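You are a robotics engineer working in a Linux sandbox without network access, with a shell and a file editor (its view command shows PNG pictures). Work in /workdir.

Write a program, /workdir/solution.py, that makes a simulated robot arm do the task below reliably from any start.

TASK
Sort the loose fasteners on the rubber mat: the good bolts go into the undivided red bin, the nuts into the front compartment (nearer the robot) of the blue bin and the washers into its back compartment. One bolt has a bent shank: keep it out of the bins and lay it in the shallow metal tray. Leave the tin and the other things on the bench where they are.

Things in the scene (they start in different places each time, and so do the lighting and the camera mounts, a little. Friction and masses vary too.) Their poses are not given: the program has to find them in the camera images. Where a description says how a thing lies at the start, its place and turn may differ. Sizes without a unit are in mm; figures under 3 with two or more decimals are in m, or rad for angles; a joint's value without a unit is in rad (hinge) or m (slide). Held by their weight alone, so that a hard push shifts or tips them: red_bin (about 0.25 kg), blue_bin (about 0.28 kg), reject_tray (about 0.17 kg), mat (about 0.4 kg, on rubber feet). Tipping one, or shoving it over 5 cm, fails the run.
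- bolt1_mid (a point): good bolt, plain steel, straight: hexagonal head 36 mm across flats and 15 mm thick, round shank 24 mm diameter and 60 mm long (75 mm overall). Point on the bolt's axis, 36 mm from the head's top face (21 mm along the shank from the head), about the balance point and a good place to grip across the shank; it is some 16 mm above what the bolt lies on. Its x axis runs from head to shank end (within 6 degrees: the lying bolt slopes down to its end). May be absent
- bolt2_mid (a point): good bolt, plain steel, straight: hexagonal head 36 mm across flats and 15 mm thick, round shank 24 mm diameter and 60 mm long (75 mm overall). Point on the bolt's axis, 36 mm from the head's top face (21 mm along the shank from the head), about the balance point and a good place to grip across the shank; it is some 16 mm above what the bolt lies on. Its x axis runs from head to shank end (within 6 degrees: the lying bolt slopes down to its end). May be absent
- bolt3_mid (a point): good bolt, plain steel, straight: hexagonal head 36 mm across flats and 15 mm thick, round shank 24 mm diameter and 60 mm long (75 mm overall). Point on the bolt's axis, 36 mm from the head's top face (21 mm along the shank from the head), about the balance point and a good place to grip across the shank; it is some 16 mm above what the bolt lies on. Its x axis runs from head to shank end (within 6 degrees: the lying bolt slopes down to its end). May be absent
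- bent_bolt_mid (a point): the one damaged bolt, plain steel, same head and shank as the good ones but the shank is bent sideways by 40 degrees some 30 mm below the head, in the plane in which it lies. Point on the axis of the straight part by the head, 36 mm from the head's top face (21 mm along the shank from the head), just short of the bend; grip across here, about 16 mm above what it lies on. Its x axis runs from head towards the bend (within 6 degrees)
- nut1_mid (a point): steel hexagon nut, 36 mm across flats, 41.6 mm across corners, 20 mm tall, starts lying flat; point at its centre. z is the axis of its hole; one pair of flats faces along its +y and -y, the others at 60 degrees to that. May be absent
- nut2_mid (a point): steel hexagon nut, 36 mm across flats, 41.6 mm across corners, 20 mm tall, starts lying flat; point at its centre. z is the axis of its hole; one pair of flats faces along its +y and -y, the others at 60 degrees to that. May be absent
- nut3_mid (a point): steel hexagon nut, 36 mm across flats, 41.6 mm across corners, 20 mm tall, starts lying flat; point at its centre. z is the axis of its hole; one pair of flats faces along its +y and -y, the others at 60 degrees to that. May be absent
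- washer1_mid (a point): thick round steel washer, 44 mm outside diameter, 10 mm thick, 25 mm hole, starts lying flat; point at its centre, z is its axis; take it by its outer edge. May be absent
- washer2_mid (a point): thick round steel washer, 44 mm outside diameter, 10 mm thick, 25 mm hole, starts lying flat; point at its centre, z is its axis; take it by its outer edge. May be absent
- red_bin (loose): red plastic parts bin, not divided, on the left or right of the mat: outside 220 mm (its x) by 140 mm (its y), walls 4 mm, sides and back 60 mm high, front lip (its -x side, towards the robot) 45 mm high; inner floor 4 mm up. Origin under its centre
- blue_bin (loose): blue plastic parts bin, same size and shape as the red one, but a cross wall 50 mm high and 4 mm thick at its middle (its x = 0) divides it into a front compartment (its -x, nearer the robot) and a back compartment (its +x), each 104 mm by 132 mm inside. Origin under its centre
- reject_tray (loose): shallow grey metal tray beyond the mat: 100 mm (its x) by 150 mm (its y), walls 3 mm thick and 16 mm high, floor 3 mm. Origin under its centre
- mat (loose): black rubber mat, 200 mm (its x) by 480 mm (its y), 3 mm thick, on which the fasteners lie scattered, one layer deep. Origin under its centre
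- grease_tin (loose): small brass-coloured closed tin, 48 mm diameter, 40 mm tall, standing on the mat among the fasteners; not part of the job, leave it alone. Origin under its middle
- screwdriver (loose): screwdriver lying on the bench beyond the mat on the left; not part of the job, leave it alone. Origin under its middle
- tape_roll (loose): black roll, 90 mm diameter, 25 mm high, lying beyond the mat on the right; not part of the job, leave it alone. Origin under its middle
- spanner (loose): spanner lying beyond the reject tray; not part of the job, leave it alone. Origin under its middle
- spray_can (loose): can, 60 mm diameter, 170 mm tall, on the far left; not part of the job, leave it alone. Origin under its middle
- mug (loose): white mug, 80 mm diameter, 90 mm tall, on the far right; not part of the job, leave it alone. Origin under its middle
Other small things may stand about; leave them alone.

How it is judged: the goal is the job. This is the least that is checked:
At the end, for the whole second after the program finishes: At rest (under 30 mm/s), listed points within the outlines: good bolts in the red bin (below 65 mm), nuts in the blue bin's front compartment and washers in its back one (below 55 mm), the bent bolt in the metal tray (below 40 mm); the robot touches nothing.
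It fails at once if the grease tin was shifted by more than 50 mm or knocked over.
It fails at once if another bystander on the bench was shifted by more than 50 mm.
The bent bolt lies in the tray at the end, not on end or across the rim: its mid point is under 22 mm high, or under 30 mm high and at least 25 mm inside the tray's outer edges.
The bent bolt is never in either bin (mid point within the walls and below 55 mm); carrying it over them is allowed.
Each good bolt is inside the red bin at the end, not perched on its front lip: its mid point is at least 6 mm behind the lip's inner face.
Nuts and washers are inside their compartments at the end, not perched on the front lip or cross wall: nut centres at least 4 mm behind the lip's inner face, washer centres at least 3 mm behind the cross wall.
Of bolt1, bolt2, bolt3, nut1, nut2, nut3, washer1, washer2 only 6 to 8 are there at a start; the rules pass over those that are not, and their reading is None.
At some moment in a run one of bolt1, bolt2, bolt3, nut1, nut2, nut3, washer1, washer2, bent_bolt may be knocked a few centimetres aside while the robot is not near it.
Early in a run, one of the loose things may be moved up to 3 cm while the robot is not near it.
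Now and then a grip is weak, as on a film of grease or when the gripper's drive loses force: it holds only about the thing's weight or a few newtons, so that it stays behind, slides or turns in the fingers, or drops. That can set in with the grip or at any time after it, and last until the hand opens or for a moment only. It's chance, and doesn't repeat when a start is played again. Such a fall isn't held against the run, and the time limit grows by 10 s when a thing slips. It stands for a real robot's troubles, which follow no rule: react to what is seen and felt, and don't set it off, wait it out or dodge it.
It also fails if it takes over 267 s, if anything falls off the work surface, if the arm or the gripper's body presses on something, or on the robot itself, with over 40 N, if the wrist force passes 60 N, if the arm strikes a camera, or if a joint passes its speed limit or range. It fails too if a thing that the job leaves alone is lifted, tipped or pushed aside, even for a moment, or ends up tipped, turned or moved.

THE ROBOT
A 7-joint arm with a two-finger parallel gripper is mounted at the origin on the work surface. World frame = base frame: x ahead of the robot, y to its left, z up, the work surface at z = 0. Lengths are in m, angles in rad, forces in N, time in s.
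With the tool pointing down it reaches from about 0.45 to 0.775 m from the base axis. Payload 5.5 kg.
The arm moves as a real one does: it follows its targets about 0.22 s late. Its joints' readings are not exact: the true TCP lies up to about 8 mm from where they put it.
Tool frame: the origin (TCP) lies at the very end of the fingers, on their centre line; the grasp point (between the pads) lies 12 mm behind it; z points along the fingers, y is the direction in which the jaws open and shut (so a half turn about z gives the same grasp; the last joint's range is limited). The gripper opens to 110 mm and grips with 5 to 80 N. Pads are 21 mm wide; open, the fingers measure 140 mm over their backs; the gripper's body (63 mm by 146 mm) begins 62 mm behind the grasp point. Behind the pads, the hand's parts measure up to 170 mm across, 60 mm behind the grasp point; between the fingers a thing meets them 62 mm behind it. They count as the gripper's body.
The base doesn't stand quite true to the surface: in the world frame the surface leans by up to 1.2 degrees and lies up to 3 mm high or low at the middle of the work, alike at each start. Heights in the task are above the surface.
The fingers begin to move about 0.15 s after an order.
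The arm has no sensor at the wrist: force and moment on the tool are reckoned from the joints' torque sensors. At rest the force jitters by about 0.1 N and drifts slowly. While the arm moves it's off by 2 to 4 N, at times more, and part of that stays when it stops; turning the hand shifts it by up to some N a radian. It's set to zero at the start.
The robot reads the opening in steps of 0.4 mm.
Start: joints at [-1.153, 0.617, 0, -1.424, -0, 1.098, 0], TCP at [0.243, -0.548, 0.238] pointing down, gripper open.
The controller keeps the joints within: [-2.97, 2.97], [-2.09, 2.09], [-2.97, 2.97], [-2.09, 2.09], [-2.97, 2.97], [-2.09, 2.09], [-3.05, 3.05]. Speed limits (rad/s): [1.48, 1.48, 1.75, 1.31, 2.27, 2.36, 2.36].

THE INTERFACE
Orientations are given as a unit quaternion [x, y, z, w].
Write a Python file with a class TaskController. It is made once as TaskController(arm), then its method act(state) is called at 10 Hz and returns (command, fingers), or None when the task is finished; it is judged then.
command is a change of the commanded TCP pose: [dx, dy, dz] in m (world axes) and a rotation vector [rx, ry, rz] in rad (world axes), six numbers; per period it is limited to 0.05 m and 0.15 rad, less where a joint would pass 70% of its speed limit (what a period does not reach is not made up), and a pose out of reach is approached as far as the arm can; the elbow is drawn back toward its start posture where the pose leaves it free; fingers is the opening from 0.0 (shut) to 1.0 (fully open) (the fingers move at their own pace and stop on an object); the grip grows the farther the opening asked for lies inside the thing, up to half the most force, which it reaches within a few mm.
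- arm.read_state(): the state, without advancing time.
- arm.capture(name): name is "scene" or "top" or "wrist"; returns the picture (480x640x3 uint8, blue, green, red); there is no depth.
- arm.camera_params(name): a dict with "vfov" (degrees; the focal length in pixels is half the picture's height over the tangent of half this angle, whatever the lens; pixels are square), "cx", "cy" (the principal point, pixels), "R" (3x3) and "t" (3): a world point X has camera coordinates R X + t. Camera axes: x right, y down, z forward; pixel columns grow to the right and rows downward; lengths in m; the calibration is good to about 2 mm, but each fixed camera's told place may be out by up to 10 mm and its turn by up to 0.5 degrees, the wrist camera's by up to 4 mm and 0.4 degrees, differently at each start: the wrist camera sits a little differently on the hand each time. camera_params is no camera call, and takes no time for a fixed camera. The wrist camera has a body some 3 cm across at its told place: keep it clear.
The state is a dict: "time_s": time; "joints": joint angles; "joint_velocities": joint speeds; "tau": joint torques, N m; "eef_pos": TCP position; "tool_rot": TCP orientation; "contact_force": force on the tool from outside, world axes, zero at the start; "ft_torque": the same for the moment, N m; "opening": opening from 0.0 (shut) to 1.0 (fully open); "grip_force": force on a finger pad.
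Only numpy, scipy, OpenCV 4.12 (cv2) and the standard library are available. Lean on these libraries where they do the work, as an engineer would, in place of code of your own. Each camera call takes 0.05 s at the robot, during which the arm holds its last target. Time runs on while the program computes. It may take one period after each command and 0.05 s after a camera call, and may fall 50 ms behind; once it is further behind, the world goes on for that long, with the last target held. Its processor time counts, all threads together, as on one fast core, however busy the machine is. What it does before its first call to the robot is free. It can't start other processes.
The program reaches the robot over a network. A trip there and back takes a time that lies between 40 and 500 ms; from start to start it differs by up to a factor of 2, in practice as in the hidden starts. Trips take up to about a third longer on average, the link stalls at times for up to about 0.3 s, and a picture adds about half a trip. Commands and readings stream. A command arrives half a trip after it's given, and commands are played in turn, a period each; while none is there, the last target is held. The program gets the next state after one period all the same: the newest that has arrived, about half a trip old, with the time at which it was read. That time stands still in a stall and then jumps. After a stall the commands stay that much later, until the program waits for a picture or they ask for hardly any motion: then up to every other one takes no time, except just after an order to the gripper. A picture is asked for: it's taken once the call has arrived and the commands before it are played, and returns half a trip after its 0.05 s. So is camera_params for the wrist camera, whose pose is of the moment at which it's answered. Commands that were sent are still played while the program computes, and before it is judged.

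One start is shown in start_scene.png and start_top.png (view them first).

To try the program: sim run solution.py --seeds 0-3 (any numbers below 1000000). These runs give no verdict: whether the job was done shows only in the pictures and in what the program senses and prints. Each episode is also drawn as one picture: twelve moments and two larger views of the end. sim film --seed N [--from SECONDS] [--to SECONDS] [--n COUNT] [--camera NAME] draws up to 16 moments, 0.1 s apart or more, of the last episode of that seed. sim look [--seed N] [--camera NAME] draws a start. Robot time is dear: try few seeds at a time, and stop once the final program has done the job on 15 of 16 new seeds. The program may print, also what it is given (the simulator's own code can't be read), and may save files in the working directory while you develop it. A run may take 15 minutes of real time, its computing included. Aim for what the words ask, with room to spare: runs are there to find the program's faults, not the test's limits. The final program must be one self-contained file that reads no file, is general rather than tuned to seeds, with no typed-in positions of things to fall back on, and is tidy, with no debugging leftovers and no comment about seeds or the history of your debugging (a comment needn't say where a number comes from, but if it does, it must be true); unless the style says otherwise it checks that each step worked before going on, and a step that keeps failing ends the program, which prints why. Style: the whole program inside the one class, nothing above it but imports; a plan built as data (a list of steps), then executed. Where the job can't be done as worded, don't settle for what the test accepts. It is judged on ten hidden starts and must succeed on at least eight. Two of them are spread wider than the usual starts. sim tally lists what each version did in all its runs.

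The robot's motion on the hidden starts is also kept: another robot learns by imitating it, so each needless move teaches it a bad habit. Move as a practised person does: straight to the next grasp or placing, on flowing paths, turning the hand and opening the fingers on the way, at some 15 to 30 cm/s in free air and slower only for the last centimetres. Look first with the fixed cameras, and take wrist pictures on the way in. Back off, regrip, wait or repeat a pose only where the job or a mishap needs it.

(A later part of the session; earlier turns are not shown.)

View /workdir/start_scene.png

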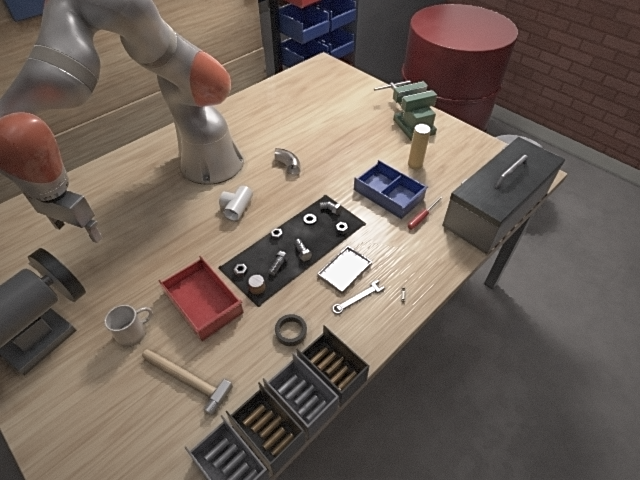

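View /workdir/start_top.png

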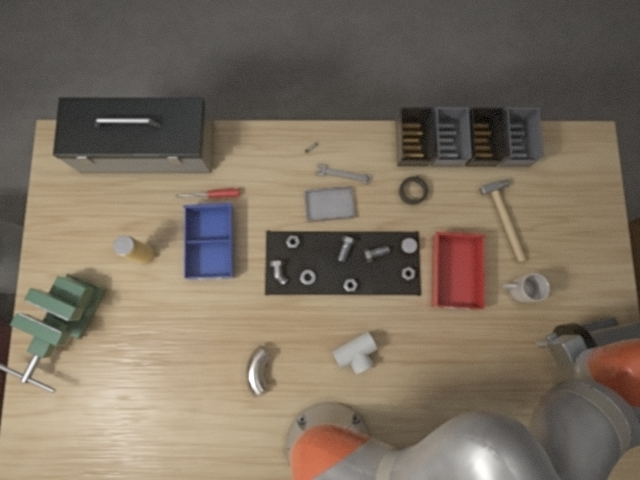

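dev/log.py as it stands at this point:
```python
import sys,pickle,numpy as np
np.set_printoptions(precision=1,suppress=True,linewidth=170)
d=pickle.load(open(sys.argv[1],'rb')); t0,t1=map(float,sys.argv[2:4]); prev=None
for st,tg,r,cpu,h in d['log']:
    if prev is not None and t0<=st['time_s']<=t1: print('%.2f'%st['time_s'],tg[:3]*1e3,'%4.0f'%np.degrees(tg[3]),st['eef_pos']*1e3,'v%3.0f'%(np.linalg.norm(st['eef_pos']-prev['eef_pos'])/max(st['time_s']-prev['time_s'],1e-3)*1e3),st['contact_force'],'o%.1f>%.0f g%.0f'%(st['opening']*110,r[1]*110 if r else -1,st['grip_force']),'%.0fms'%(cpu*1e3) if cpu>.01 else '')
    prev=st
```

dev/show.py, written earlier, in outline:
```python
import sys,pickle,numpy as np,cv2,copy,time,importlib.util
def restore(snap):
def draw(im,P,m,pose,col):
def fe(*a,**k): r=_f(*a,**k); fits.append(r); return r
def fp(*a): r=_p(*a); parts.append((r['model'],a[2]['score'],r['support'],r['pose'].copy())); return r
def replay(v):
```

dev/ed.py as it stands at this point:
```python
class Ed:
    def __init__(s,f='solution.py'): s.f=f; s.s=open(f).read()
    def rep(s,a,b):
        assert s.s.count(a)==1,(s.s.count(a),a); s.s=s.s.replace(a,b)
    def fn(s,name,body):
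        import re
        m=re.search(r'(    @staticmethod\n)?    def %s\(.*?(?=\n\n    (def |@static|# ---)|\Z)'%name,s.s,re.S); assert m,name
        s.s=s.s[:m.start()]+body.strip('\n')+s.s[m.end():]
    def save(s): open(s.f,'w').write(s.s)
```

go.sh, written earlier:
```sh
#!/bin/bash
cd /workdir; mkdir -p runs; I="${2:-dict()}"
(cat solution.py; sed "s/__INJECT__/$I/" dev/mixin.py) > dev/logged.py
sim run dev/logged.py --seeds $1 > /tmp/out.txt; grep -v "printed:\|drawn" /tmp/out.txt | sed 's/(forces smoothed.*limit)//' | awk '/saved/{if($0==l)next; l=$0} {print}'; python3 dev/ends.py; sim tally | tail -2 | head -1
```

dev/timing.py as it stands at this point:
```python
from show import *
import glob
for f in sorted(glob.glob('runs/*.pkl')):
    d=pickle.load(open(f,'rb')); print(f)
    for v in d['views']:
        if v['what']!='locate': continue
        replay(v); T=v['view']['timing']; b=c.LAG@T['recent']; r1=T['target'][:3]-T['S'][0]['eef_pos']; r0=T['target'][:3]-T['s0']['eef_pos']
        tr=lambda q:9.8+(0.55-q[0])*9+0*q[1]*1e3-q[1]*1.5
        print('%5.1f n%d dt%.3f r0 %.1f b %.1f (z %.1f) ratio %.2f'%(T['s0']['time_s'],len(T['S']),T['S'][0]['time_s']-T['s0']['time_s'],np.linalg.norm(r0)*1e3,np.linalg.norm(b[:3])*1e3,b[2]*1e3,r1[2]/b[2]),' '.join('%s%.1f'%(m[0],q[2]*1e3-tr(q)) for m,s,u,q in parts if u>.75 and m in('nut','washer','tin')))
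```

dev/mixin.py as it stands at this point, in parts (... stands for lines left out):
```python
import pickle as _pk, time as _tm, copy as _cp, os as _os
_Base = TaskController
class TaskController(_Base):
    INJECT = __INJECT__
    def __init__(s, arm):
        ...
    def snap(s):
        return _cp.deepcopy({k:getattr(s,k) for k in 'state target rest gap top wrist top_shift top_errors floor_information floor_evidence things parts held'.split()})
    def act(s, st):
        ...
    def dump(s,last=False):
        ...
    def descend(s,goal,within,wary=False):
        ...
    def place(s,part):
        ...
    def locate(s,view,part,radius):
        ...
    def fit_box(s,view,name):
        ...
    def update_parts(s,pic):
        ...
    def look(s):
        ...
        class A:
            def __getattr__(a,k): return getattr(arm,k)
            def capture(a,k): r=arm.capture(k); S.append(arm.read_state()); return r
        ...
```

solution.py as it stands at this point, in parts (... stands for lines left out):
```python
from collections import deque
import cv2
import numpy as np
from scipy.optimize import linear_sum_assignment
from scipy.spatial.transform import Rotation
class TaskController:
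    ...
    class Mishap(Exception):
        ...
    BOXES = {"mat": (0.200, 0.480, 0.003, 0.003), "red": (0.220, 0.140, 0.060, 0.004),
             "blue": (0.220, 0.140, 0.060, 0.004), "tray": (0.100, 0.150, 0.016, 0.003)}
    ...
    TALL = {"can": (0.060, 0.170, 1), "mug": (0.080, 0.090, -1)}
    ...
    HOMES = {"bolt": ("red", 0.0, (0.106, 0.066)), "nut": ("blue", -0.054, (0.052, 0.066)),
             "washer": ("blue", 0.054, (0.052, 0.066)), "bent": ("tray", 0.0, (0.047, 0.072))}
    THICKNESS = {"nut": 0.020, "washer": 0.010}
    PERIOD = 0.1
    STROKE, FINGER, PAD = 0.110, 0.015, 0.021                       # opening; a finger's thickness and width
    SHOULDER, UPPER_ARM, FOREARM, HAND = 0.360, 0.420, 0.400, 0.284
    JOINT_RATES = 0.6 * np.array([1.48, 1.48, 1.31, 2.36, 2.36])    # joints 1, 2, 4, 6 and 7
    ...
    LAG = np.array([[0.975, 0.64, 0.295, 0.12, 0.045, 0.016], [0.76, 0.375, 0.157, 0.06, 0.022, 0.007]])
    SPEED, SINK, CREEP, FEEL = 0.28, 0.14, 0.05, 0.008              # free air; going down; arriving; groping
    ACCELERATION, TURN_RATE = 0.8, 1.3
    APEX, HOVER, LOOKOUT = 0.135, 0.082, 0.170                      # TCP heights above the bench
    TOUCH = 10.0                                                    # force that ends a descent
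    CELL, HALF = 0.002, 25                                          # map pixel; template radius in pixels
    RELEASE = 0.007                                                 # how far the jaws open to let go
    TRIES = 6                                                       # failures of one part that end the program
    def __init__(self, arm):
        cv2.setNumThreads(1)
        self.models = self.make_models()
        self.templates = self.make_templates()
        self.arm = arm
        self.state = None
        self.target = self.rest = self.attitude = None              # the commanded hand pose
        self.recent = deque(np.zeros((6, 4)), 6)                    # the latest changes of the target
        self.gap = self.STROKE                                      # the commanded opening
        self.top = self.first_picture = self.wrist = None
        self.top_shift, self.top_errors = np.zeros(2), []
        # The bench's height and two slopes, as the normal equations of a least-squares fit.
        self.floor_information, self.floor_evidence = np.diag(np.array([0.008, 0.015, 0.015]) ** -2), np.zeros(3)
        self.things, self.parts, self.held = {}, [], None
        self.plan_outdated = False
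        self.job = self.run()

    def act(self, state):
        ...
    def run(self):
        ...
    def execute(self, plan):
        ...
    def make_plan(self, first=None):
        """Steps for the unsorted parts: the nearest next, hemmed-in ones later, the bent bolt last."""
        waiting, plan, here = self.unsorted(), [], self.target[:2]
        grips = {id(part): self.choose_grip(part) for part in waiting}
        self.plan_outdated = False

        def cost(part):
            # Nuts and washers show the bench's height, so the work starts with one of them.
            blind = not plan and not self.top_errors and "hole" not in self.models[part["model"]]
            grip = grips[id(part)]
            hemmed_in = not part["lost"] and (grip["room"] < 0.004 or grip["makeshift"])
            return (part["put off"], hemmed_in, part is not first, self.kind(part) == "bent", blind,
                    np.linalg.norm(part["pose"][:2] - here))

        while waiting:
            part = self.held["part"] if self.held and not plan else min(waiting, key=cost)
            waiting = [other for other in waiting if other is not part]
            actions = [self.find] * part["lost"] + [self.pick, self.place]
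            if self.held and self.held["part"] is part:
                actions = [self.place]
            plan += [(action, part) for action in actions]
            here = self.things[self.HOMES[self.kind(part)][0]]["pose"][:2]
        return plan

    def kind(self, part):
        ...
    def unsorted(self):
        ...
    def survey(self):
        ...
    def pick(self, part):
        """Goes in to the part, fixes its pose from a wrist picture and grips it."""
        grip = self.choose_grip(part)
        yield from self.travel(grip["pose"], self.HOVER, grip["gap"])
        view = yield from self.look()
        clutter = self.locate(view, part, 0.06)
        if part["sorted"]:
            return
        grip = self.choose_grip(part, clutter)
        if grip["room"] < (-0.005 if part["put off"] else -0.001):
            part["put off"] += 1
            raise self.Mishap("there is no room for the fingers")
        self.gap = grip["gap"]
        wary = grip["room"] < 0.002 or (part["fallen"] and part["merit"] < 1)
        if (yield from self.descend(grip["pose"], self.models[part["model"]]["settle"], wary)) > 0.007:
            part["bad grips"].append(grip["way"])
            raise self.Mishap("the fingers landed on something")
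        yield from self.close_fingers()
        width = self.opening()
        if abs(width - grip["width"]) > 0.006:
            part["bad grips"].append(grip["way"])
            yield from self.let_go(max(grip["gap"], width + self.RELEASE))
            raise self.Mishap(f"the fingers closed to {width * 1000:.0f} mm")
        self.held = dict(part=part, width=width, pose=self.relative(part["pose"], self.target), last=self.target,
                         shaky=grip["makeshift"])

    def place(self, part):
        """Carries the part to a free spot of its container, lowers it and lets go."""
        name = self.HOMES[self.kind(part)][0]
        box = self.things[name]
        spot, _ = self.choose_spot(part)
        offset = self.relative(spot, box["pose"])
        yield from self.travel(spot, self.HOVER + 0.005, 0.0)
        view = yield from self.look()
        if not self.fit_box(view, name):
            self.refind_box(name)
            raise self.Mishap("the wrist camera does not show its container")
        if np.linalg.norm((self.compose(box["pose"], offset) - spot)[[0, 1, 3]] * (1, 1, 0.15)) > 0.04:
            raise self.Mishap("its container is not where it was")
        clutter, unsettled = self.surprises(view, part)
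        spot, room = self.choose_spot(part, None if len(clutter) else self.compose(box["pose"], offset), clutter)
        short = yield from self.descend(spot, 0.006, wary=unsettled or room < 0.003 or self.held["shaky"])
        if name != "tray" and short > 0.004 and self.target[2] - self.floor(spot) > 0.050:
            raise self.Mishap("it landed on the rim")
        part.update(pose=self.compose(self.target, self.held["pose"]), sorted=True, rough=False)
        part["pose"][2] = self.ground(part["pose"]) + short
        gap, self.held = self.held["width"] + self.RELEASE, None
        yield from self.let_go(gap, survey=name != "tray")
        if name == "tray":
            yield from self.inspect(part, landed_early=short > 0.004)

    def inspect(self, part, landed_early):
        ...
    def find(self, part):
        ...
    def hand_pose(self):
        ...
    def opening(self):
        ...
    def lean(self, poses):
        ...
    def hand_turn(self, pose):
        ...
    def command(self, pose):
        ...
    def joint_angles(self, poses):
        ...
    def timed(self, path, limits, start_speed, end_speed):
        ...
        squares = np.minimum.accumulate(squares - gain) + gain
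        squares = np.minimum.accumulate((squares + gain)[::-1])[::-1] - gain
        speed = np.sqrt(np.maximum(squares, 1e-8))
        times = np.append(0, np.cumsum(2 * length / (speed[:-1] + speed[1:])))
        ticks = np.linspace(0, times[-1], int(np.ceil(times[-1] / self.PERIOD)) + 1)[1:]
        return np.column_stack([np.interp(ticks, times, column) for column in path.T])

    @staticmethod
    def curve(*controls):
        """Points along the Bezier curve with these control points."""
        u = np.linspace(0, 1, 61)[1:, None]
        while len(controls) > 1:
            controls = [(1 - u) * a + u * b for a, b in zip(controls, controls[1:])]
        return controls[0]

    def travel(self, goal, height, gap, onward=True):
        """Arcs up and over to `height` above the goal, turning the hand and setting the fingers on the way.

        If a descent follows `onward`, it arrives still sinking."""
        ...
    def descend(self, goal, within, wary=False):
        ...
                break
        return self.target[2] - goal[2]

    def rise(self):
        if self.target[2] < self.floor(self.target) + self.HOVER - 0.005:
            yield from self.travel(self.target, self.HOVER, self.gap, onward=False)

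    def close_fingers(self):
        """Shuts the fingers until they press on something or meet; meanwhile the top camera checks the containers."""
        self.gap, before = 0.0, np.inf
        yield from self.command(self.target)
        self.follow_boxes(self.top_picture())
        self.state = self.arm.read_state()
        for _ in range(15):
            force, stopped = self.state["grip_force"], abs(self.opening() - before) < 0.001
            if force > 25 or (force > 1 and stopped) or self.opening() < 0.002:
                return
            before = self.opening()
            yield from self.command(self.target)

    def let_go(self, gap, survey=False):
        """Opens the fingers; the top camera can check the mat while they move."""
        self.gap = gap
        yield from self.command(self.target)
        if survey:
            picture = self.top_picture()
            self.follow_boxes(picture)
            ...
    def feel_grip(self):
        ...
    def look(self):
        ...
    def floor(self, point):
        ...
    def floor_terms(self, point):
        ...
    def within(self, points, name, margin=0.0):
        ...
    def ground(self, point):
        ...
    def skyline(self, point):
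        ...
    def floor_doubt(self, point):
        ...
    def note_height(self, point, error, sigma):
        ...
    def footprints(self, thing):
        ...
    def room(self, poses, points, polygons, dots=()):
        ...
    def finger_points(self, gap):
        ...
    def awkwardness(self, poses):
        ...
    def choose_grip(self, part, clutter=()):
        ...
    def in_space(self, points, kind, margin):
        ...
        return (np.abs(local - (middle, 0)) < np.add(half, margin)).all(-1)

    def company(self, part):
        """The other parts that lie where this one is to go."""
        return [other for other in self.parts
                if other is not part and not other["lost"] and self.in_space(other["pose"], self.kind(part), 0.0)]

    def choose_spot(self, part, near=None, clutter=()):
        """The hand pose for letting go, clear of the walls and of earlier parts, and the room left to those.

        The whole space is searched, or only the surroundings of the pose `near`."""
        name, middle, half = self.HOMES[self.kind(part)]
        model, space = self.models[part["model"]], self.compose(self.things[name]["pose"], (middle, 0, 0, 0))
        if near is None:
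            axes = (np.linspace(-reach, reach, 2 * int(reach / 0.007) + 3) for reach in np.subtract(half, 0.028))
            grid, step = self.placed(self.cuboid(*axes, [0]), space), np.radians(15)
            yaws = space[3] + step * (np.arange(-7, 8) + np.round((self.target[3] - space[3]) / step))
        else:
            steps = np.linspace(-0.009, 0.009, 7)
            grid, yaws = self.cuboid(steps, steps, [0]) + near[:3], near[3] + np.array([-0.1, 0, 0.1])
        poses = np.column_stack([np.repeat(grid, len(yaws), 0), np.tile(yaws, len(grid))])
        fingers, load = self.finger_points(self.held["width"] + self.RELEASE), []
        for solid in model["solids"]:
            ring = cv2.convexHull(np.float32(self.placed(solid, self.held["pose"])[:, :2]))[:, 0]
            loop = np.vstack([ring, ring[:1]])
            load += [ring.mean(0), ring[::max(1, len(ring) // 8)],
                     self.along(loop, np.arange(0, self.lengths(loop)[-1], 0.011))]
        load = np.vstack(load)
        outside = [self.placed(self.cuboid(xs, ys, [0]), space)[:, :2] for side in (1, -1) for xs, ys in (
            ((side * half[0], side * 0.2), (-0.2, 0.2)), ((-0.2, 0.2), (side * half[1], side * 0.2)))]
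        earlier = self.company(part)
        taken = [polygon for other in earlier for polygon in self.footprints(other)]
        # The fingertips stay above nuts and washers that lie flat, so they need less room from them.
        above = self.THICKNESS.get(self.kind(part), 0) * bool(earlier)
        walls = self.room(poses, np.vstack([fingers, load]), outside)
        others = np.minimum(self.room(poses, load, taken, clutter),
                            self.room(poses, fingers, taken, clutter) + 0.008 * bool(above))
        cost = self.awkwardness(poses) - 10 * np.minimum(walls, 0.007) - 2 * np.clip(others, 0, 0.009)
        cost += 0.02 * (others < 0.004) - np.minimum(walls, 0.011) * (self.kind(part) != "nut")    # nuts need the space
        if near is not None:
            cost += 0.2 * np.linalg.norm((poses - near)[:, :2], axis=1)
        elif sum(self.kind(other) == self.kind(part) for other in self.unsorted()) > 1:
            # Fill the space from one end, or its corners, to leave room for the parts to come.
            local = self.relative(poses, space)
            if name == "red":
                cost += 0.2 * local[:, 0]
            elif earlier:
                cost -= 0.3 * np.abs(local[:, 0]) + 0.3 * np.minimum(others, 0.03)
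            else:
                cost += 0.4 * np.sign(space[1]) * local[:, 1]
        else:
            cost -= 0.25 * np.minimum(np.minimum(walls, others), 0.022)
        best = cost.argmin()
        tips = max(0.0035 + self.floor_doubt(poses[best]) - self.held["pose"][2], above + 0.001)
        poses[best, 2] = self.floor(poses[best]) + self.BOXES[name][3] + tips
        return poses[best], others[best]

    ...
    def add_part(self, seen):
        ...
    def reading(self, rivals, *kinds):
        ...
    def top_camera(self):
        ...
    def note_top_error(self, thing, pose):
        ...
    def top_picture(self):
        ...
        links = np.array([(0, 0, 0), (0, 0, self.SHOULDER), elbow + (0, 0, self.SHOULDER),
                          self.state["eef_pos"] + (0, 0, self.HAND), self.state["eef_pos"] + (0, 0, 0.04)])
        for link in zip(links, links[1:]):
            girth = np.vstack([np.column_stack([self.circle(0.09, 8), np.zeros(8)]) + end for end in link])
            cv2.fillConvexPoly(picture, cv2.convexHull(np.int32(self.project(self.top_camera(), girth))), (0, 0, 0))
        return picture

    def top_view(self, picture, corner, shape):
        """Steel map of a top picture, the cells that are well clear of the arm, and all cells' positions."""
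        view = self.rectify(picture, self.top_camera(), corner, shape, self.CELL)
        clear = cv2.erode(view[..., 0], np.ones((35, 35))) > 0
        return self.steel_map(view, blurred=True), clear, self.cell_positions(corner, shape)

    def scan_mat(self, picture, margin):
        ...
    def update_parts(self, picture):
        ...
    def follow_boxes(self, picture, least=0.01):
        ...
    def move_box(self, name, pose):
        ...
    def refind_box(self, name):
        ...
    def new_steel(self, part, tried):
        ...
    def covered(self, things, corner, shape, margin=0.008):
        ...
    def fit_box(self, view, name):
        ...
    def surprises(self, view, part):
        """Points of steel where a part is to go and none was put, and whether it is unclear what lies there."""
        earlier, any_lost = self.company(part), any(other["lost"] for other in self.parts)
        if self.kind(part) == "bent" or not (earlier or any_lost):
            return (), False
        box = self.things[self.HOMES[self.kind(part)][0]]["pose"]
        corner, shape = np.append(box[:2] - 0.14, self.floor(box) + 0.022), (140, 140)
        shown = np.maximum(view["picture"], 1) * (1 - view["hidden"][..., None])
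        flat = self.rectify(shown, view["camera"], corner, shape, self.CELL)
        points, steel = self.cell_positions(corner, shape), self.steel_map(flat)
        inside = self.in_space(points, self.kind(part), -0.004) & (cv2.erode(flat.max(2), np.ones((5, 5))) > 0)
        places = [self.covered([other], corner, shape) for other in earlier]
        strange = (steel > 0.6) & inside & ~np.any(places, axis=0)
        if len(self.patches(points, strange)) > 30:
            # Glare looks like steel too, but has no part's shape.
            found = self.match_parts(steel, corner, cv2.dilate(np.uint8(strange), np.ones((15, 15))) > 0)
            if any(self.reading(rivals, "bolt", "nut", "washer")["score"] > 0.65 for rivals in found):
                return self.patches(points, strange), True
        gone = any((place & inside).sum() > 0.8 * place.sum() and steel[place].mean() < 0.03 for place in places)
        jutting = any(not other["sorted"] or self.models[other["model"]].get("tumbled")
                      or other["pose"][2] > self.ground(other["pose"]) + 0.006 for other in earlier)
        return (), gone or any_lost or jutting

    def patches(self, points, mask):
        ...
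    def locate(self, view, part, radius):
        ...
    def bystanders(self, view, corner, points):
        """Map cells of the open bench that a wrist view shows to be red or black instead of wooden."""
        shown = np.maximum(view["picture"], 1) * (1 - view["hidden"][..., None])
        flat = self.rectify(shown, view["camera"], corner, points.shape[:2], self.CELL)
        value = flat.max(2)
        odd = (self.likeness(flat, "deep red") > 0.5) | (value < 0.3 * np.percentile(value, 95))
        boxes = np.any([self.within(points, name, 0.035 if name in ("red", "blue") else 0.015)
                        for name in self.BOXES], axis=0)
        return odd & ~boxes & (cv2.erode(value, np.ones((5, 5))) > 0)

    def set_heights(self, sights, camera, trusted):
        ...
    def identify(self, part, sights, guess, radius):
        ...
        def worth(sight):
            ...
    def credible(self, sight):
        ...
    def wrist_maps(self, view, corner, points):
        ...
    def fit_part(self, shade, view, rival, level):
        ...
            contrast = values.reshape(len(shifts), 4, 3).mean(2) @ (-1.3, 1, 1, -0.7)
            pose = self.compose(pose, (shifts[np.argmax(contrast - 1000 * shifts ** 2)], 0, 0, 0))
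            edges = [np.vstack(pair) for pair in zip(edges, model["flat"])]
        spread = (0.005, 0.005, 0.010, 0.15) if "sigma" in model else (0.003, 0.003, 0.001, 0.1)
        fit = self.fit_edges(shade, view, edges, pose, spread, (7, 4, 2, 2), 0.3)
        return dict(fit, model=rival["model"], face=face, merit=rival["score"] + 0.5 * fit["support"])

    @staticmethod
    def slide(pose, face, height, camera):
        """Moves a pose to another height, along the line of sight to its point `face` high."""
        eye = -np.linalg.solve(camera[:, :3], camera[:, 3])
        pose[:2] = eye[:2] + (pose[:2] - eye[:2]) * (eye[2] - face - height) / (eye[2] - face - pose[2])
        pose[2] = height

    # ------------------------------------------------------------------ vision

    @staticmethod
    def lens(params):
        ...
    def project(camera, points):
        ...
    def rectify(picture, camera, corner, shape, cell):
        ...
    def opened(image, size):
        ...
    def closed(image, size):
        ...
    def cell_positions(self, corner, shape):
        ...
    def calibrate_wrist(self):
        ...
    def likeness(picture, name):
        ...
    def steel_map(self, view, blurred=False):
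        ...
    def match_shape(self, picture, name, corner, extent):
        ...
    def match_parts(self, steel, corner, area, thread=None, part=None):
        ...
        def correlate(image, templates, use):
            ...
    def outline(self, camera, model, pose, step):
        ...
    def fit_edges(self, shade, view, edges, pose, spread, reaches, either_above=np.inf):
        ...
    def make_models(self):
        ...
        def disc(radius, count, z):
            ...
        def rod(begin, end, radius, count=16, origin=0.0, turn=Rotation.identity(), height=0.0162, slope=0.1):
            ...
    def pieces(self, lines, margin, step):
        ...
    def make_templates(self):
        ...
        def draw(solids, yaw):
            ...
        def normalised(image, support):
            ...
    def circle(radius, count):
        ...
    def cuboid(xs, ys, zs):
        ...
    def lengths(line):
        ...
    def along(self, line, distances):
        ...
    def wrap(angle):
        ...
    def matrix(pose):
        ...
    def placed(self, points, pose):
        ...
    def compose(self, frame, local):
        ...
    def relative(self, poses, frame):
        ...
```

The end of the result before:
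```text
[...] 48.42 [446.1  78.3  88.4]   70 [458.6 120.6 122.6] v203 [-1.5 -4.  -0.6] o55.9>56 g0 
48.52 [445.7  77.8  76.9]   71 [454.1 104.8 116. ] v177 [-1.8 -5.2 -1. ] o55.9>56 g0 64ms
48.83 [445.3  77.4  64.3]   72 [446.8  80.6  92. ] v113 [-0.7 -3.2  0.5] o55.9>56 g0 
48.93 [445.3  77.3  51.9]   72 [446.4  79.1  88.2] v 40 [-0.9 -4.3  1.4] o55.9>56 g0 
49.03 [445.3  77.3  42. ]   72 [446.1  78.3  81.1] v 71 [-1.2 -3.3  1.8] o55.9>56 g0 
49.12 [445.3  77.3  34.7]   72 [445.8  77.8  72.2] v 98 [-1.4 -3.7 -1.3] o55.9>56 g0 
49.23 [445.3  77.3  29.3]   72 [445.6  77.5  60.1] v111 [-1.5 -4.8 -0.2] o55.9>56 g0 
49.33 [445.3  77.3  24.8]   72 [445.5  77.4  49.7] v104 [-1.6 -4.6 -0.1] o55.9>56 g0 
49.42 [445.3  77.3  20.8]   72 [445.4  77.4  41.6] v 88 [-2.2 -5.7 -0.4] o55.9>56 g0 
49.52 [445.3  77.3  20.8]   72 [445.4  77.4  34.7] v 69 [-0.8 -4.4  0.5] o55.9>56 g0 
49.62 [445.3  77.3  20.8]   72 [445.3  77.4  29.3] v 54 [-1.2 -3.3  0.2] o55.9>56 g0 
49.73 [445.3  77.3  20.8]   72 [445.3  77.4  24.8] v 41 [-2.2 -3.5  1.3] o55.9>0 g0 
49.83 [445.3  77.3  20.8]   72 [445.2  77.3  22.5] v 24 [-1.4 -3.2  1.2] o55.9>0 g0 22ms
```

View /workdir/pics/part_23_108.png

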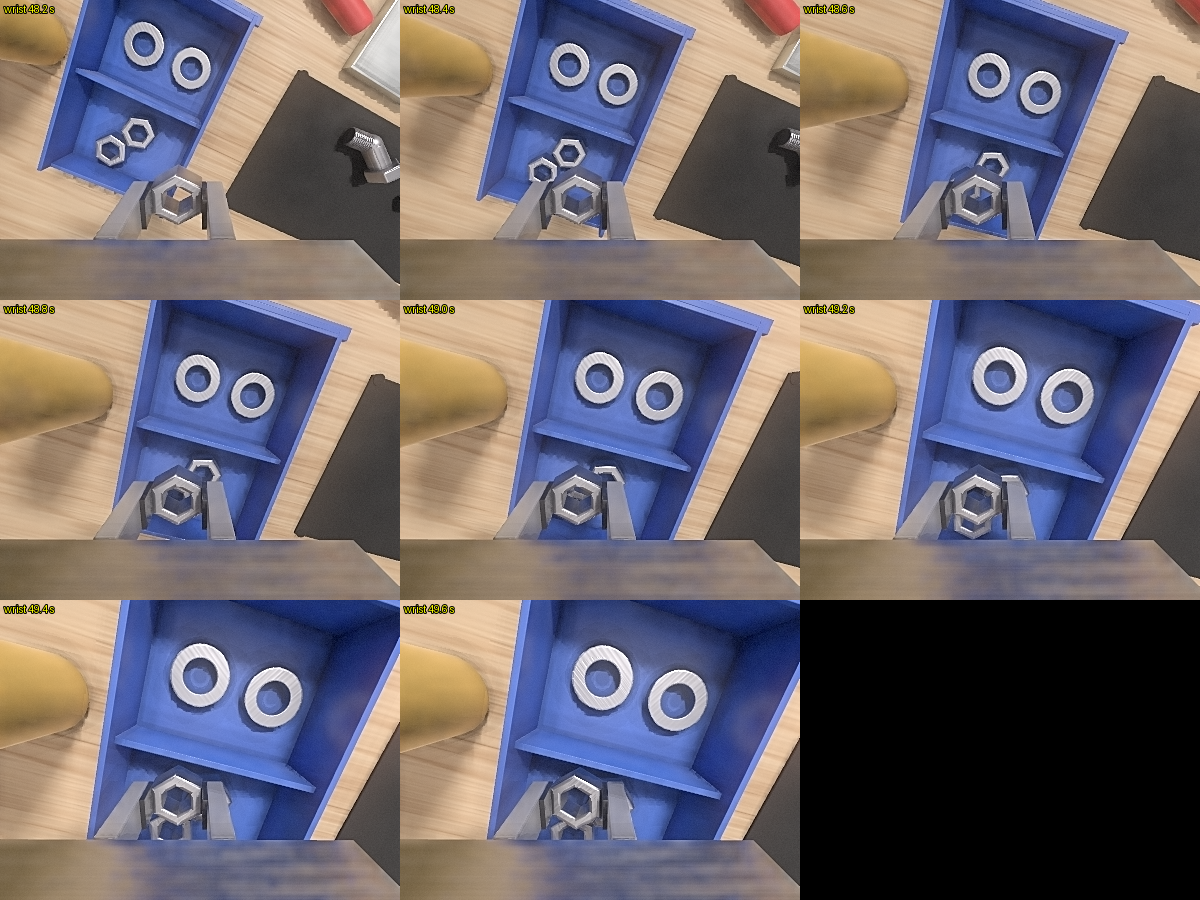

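```bash
cd /workdir && export OPENBLAS_NUM_THREADS=1; python3 dev/log.py runs/*.pkl 52 54; python3 - <<'E'
import sys,glob; sys.path.insert(0,'dev')
from show import *
d=pickle.load(open(glob.glob('runs/*.pkl')[0],'rb')); A=[]
for v in d['views']:
    if v['what']=='box':
        im,t=replay(v); im=v['view']['picture'].copy(); P=v['view']['camera']; draw(im,P,'blue',c.things['blue']['pose'],(0,255,255))
        for p in c.parts:
            if p['sorted']: draw(im,P,p['model'],p['pose'],(0,255,0)); print(p['model'],c.relative(p['pose'],c.things['blue']['pose']))
        A.append(im); print(t)
sheet(A,n=3)
E
sim film --seed 108 --from 5 --to 52 --n 16 --camera top
```

View /workdir/pics/a.png

```text
52.00 [470.1 458.4 104.6]   17 [467.2 397.7 128.5] v233 [-0.4 -3.6 -2.3] o35.5>0 g40 
52.10 [470.5 464.2  92.1]   16 [468.3 417.8 124.2] v206 [-0.3 -2.  -1.9] o35.5>0 g40 
52.19 [470.  464.   79.6]   16 [469.1 433.4 118.9] v180 [-1.6 -3.4 -1.4] o35.5>0 g40 43ms
52.44 [469.9 464.   66. ]   16 [470.2 459.2  98.5] v132 [-2.6 -0.9 -2. ] o35.5>0 g40 
52.54 [469.9 464.   54.1]   16 [470.4 462.3  92.9] v 63 [-1.6 -1.7  0.6] o35.5>35 g40 
52.64 [469.9 464.   45.5]   16 [470.3 463.4  84.3] v 87 [-2.3 -2.2 -0.3] o35.5>35 g40 
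52.74 [469.9 464.   39.3]   16 [470.1 463.8  73.3] v109 [-2.3 -5.   0.8] o35.5>35 g40 
52.84 [469.9 464.   34.4]   16 [470.  463.9  62.3] v111 [-2.1 -1.9 -1.6] o35.5>35 g27 
52.94 [469.9 464.   30.1]   16 [470.  463.9  52.5] v 97 [-2.4 -2.2 -1.9] o35.8>35 g13 
53.04 [469.9 464.   30.1]   16 [469.9 463.9  44.7] v 78 [-0.2 -1.7 -1. ] o35.8>35 g13 
53.13 [469.9 464.   41.5]   16 [470.2 464.4  39.5] v 57 [-3.1  4.1 27.1] o35.8>35 g18 
53.24 [469.9 464.   41.5]   16 [471.  465.7  36.1] v 35 [-0.5  7.  59.3] o36.2>42 g35 
nut [-0.077  0.018  0.004  0.265]
nut [-0.047 -0.038  0.003  0.778]
bolt [-0.014 -0.731  0.007  0.347]
bolt [-0.064 -0.762  0.006 -0.963]
['38.1s 7ms blue [(0.94, 0.1), (0.85, 0.2)] d[-1  1  0 -3]', 'z4.9 floor4.9']
nut [-0.076  0.018  0.005  0.264]
nut [-0.046 -0.038  0.004  0.776]
washer [ 0.055 -0.032  0.005  0.871]
bolt [-0.014 -0.731  0.008  0.345]
bolt [-0.064 -0.761  0.007 -0.964]
['45.0s 6ms blue [(0.98, 0.1), (0.99, 0.2)] d[-1  0 -1  1]', 'z3.9 floor5.0']
nut [-0.075  0.018  0.004  0.266]
nut [-0.045 -0.038  0.003  0.779]
washer [ 0.055  0.026  0.004 -0.521]
washer [ 0.056 -0.031  0.004  0.874]
bolt [-0.012 -0.731  0.007  0.348]
bolt [-0.062 -0.761  0.006 -0.962]
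['52.3s 5ms blue [(0.91, 0.1), (0.88, 0.2)] d[-1  0  1 -2]', 'z4.8 floor5.0']
picture: /workdir/pics/part_24_108.png
```

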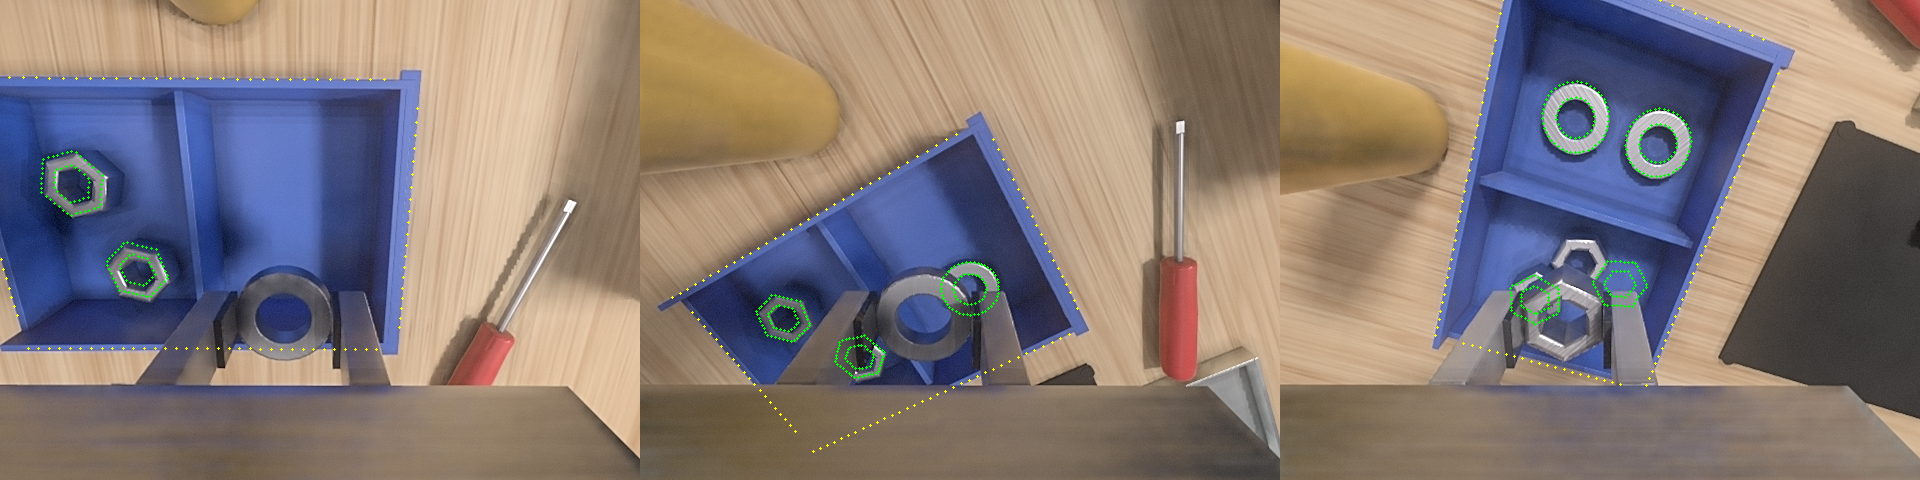

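```bash
cd /workdir && export OPENBLAS_NUM_THREADS=1; cp solution.py dev/v19.py; cat > dev/stir.py <<'E'
from show import *
import glob
A=[]
def stats(view,kind,blurred):
    part=dict(model=kind); earlier=c.company(part)
    if not earlier: return
    box=c.things[c.HOMES[kind][0]]['pose']; lvl={'washer':.014,'nut':.023,'bolt':.026}[kind]
    corner,shape=np.append(box[:2]-.14,c.floor(box)+lvl),(140,140)
    shown=np.maximum(view['picture'],1)*(1-view['hidden'][...,None]); flat=c.rectify(shown,view['camera'],corner,shape,c.CELL)
    points,steel=c.cell_positions(corner,shape),c.steel_map(flat,blurred); P=view['camera']; eye=-np.linalg.solve(P[:,:3],P[:,3])
    rim=eye[:2]+(points-eye[:2])*(eye[2]-c.floor(box)-.06)/(eye[2]-corner[2])
    inside=c.in_space(points,kind,-.004)&c.in_space(rim,kind,-.002)&(cv2.erode(flat.max(2),np.ones((5,5)))>0)
    if inside.sum()<100: return
    o=[]; places=[]
    for p in earlier:
        b=c.covered([p],corner,shape,0); pl=c.covered([p],corner,shape); places.append(pl); n=(b&inside).sum()
        o.append((round(float(n/b.sum()),2),round(float(steel[b&inside].mean()),2) if n else 0))
    st=c.patches(points,(steel>(.35 if blurred else .5))&inside&~np.any(places,axis=0))
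    gone=any(s>.35 and f<.04 for s,f in o)
    if gone or len(st)>8:
        m=np.uint8(255*steel)[...,None].repeat(3,2); m[~inside]//=3; m[np.any(places,axis=0)&inside,0]=150
        x=cv2.resize(np.hstack([flat,m]),(400,200)); cv2.putText(x,'%s %.0f %s%s n%d %s'%(f[-9:-4],c.state['time_s'],'T'*blurred,kind[0],len(st),'GONE'*gone),(2,14),0,.5,(0,255,255)); A.append(x)
    return o
N=[0,0]; F=[[],[]]
for f in sorted(glob.glob('runs/*.pkl')+glob.glob('old/*.pkl')):
    d=pickle.load(open(f,'rb'))
    for v in d['views']:
        if v['what']=='box' and v['name']!='tray' and v['snap']['held']:
            restore(v['snap']); c.fit_box(v['view'],v['name']); p=c.held['part']; c.parts=[q for q in c.parts if q is not p]; o=stats(v['view'],c.kind(p),False)
            if o: N[0]+=1; F[0]+=[x for s,x in o if s>.35]
    for pic,sn in d['tops']:
        restore(sn)
        for kind in ('nut','washer','bolt'):
            n=c.HOMES[kind][0]; b=c.things[n]
            if c.within(c.target,n,.05): continue
            if 'from_top' not in b or 1:
                fits.clear(); 
                for t in c.BOXES: c.things[t]['from_top']=np.append(c.things[t]['pose'][:2]-c.top_shift,(0,c.things[t]['pose'][3]))
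                keep=c.move_box; c.move_box=lambda *a:None; c.follow_boxes(pic,0); c.move_box=keep
            P=c.top@c.matrix(np.append(b['from_top'][:2]-b['pose'][:2],(-c.floor(b['pose']),0)))
            o=stats(dict(picture=pic,camera=P,hidden=np.uint8(pic[...,0]==0)),kind,True)
            if o: N[1]+=1; F[1]+=[x for s,x in o if s>.35]
print(N,len(A)); print(sorted(F[0])[:15]); print(sorted(F[1])[:25]); sheet(A[:35],n=5)
E
python3 dev/stir.py
```

View /workdir/pics/a.png

```text
[69, 97] 18
[0.0, 0.26, 0.27, 0.29, 0.31, 0.31, 0.32, 0.32, 0.32, 0.33, 0.37, 0.37, 0.37, 0.39, 0.4]
[0.0, 0.0, 0.03, 0.05, 0.07, 0.09, 0.12, 0.17, 0.18, 0.19, 0.2, 0.21, 0.21, 0.21, 0.21, 0.22, 0.22, 0.22, 0.22, 0.22, 0.22, 0.22, 0.22, 0.22, 0.23]
```

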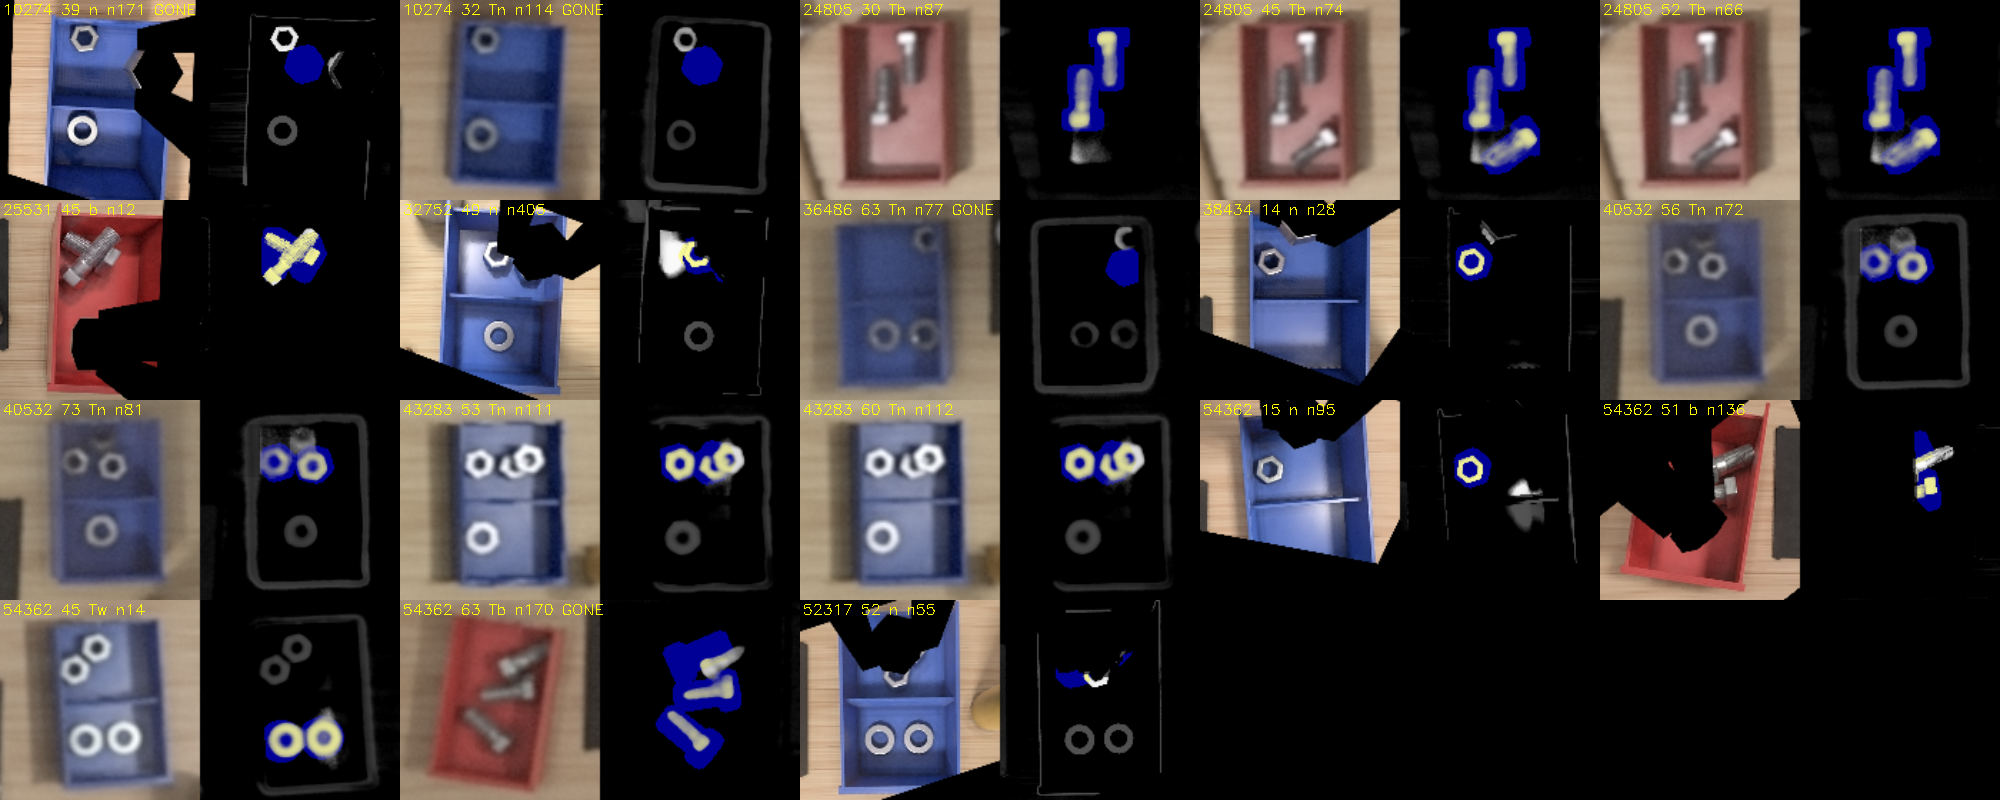

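```bash
cd /workdir && export OPENBLAS_NUM_THREADS=1; cat > /tmp/e.py <<'E'
import sys,re; sys.path.insert(0,'dev')
from ed import Ed
e=Ed()
e.fn('surprises','''
    def strays(self, view, part, blurred=False):
        """Points of steel where a part is to go and none was put. Notes if what lies there has been stirred."""
        kind, earlier = self.kind(part), self.company(part)
        if kind == "bent" or not earlier:
            return np.zeros((0, 2))
        name = self.HOMES[kind][0]
        box, eye = self.things[name]["pose"], self.eye(view["camera"])
        corner = np.append(box[:2] - 0.14, self.ground(box) + self.THICKNESS.get(kind, 0.022))
        shape = (140, 140)
        flat = self.flatten(view, corner, shape)
        points, steel = self.cell_positions(corner, shape), self.steel_map(flat, blurred)
        at_rim = eye[:2] + (points - eye[:2]) * (eye[2] - self.floor(box) - self.BOXES[name][2]) / (eye[2] - corner[2])
        inside = self.in_space(points, kind, -0.004) & self.in_space(at_rim, kind, -0.002)
        inside &= cv2.erode(flat.max(2), np.ones((5, 5))) > 0
        bodies = np.array([self.covered([other], corner, shape, 0.0) for other in earlier])
        cells = (bodies & inside).sum((1, 2))
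        shown, filled = cells / bodies.sum((1, 2)), (bodies * inside * steel).sum((1, 2)) / np.maximum(cells, 1)
        strange = (steel > (0.35 if blurred else 0.5)) & inside & ~self.covered(earlier, corner, shape)
        clutter = self.patches(points, strange)
        # Glare looks like steel too: it has no part's shape, and leaves the known parts in their places.
        if len(clutter) > 20 and ((shown > 0.6) & (filled > 0.2)).all():
            found = self.match_parts(steel, corner, cv2.dilate(np.uint8(strange), np.ones((7, 7))) > 0)
            if all(self.reading(rivals, kind)["score"] < 0.7 for rivals in found):
                clutter = clutter[:0]
        if len(clutter) > 20 or ((shown > 0.35) & (filled < 0.04)).any():
            self.stirred.add(kind)
            return clutter
        return clutter[:0]

    def unsettled(self, part):
        """Whether things may stand higher than planned, or elsewhere, in the space a part is to go to."""
        if self.kind(part) == "bent":
            return False
        return self.kind(part) in self.stirred or any(other["lost"] for other in self.parts) or any(
            not other["sorted"] or self.models[other["model"]].get("tumbled")
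            or other["pose"][2] > self.ground(other["pose"]) + 0.006 for other in self.company(part))
''')
e.rep('''        self.plan_outdated = False
        self.job''','''        self.stirred = set()                                        # kinds whose sorted parts have been knocked
        self.plan_outdated = False
        self.job''')
e.rep('''        yield from self.close_fingers()
''','''        picture = yield from self.close_fingers()
        self.follow_boxes(picture)
''')
e.rep('''                         shaky=grip["makeshift"])
''','''                         shaky=grip["makeshift"], strays=self.strays(self.box_view(picture, part), part, blurred=True))
''')
e.rep('''        spot, _ = self.choose_spot(part)
''','''        spot, _ = self.choose_spot(part, None, self.held["strays"])
''')
e.rep('''        clutter, unsettled = self.surprises(view, part)
        spot, room = self.choose_spot(part, None if len(clutter) else self.compose(box["pose"], offset), clutter)
        short = yield from self.descend(spot, 0.006, wary=unsettled or room < 0.003 or self.held["shaky"])
''','''        strays = self.strays(view, part)
        near = None if len(strays) else self.compose(box["pose"], offset)
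        spot, room = self.choose_spot(part, near, np.vstack([strays, self.held["strays"]]))
        short = yield from self.descend(spot, 0.006, wary=self.unsettled(part) or room < 0.003 or self.held["shaky"])
''')
e.rep('def choose_spot(self, part, near=None, clutter=()):','def choose_spot(self, part, near, clutter):')
e.fn('close_fingers','''
    def close_fingers(self):
        """Shuts the fingers until they press on something or meet; returns a top picture taken meanwhile."""
        self.gap, before = 0.0, np.inf
        yield from self.command(self.target)
        picture = self.top_picture()
        self.state = self.arm.read_state()
        for _ in range(15):
            force, stopped = self.state["grip_force"], abs(self.opening() - before) < 0.001
            if force > 25 or (force > 1 and stopped) or self.opening() < 0.002:
                break
            before = self.opening()
            yield from self.command(self.target)
        return picture
''')
e.rep('''    def top_view(self''','''    def box_view(self, picture, part):
        """A top picture as a view that is lined up with the part's container."""
        box = self.things[self.HOMES[self.kind(part)][0]]
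        shift = np.append(box["from_top"][:2] - box["pose"][:2], (-self.floor(box["pose"]), 0))
        return dict(picture=picture, camera=self.top @ self.matrix(shift), hidden=np.uint8(picture[..., 0] == 0))

    def top_view(self''')
e.rep('''        shown = np.maximum(view["picture"], 1) * (1 - view["hidden"][..., None])
        flat = self.rectify(shown, view["camera"], corner, points.shape[:2], self.CELL)
''','''        flat = self.flatten(view, corner, points.shape[:2])
''')
e.rep('''    @staticmethod
    def opened(''','''    def flatten(self, view, corner, shape):
        """A view laid on a map, in which what is hidden, and nothing else, is black."""
        shown = np.maximum(view["picture"], 1) * (1 - view["hidden"][..., None])
        return self.rectify(shown, view["camera"], corner, shape, self.CELL)

    @staticmethod
    def opened(''')
e.rep('''    @staticmethod
    def slide(pose,''','''    def slide(self, pose,''')
e.rep('''        eye = -np.linalg.solve(camera[:, :3], camera[:, 3])
''','''        eye = self.eye(camera)
''')
e.rep('''    @staticmethod
    def project(''','''    @staticmethod
    def eye(camera):
        return -np.linalg.solve(camera[:, :3], camera[:, 3])

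    @staticmethod
    def project(''')
e.save()
E
python3 /tmp/e.py; awk 'length>120{print NR": "$0}' solution.py; grep -n surprises solution.py; cat > dev/stir2.py <<'E'
from show import *
import glob
for f in sorted(glob.glob('runs/*.pkl')+glob.glob('old/*.pkl')):
    d=pickle.load(open(f,'rb')); o=[]
    for v in d['views']:
        if v['what']=='box' and v['name']!='tray' and v['snap']['held']:
            restore(v['snap']); c.stirred=set(); c.fit_box(v['view'],v['name']); s=c.strays(v['view'],c.held['part'])
            if c.stirred: o.append(('W',round(c.state['time_s']),*c.stirred,len(s)))
    for pic,sn in d['tops']:
        restore(sn)
        for t in c.BOXES: c.things[t]['from_top']=np.append(c.things[t]['pose'][:2]-c.top_shift,(0,c.things[t]['pose'][3]))
        keep=c.move_box; c.move_box=lambda *a:None; c.follow_boxes(pic,0); c.move_box=keep
        for kind in ('nut','washer','bolt'):
            if c.within(c.target,c.HOMES[kind][0],.05): continue
            c.stirred=set(); p=dict(model=kind); s=c.strays(c.box_view(pic,p),p,True)
            if c.stirred: o.append(('T',round(c.state['time_s']),kind,len(s)))
    if o: print(f[-9:-4],o)
E
python3 dev/stir2.py; sed -i "s/'state target rest gap/'stirred state target rest gap/" dev/mixin.py; mv runs/*.pkl old/; dev/go.sh 108,103
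```

View /workdir/pics/ends.png

```text
10274 [('W', 39, 'nut', 161), ('T', 32, 'nut', 114)]
32752 [('W', 49, 'nut', 405)]
36486 [('T', 63, 'nut', 76)]
43283 [('T', 53, 'nut', 109), ('T', 60, 'nut', 111)]
54362 [('W', 51, 'bolt', 136), ('T', 63, 'bolt', 170)]
52317 [('W', 52, 'nut', 50)]
seed 108: ran (69.71 s, 1.47 s of it while the program computed)
  peaks : {'wrist_N': 27.91, 'joint_speed': 0.58}
    saved /workdir/runs/r_52317.pkl
      wary at 48.7
    Done: 9 parts sorted.
seed 103: ran (63.74 s, 0.94 s of it while the program computed)
  peaks : {'wrist_N': 8.77, 'joint_speed': 0.6}
    saved /workdir/runs/r_46708.pkl
      wary at 29.7
      wary at 56.6
    Done: 7 parts sorted.
2 run
version 21, dev/logged.py: 2 runs, on seeds 103,108; peak wrist force 28 N, highest fall 4 mm, largest shift of a thing to be left alone 0 mm
```

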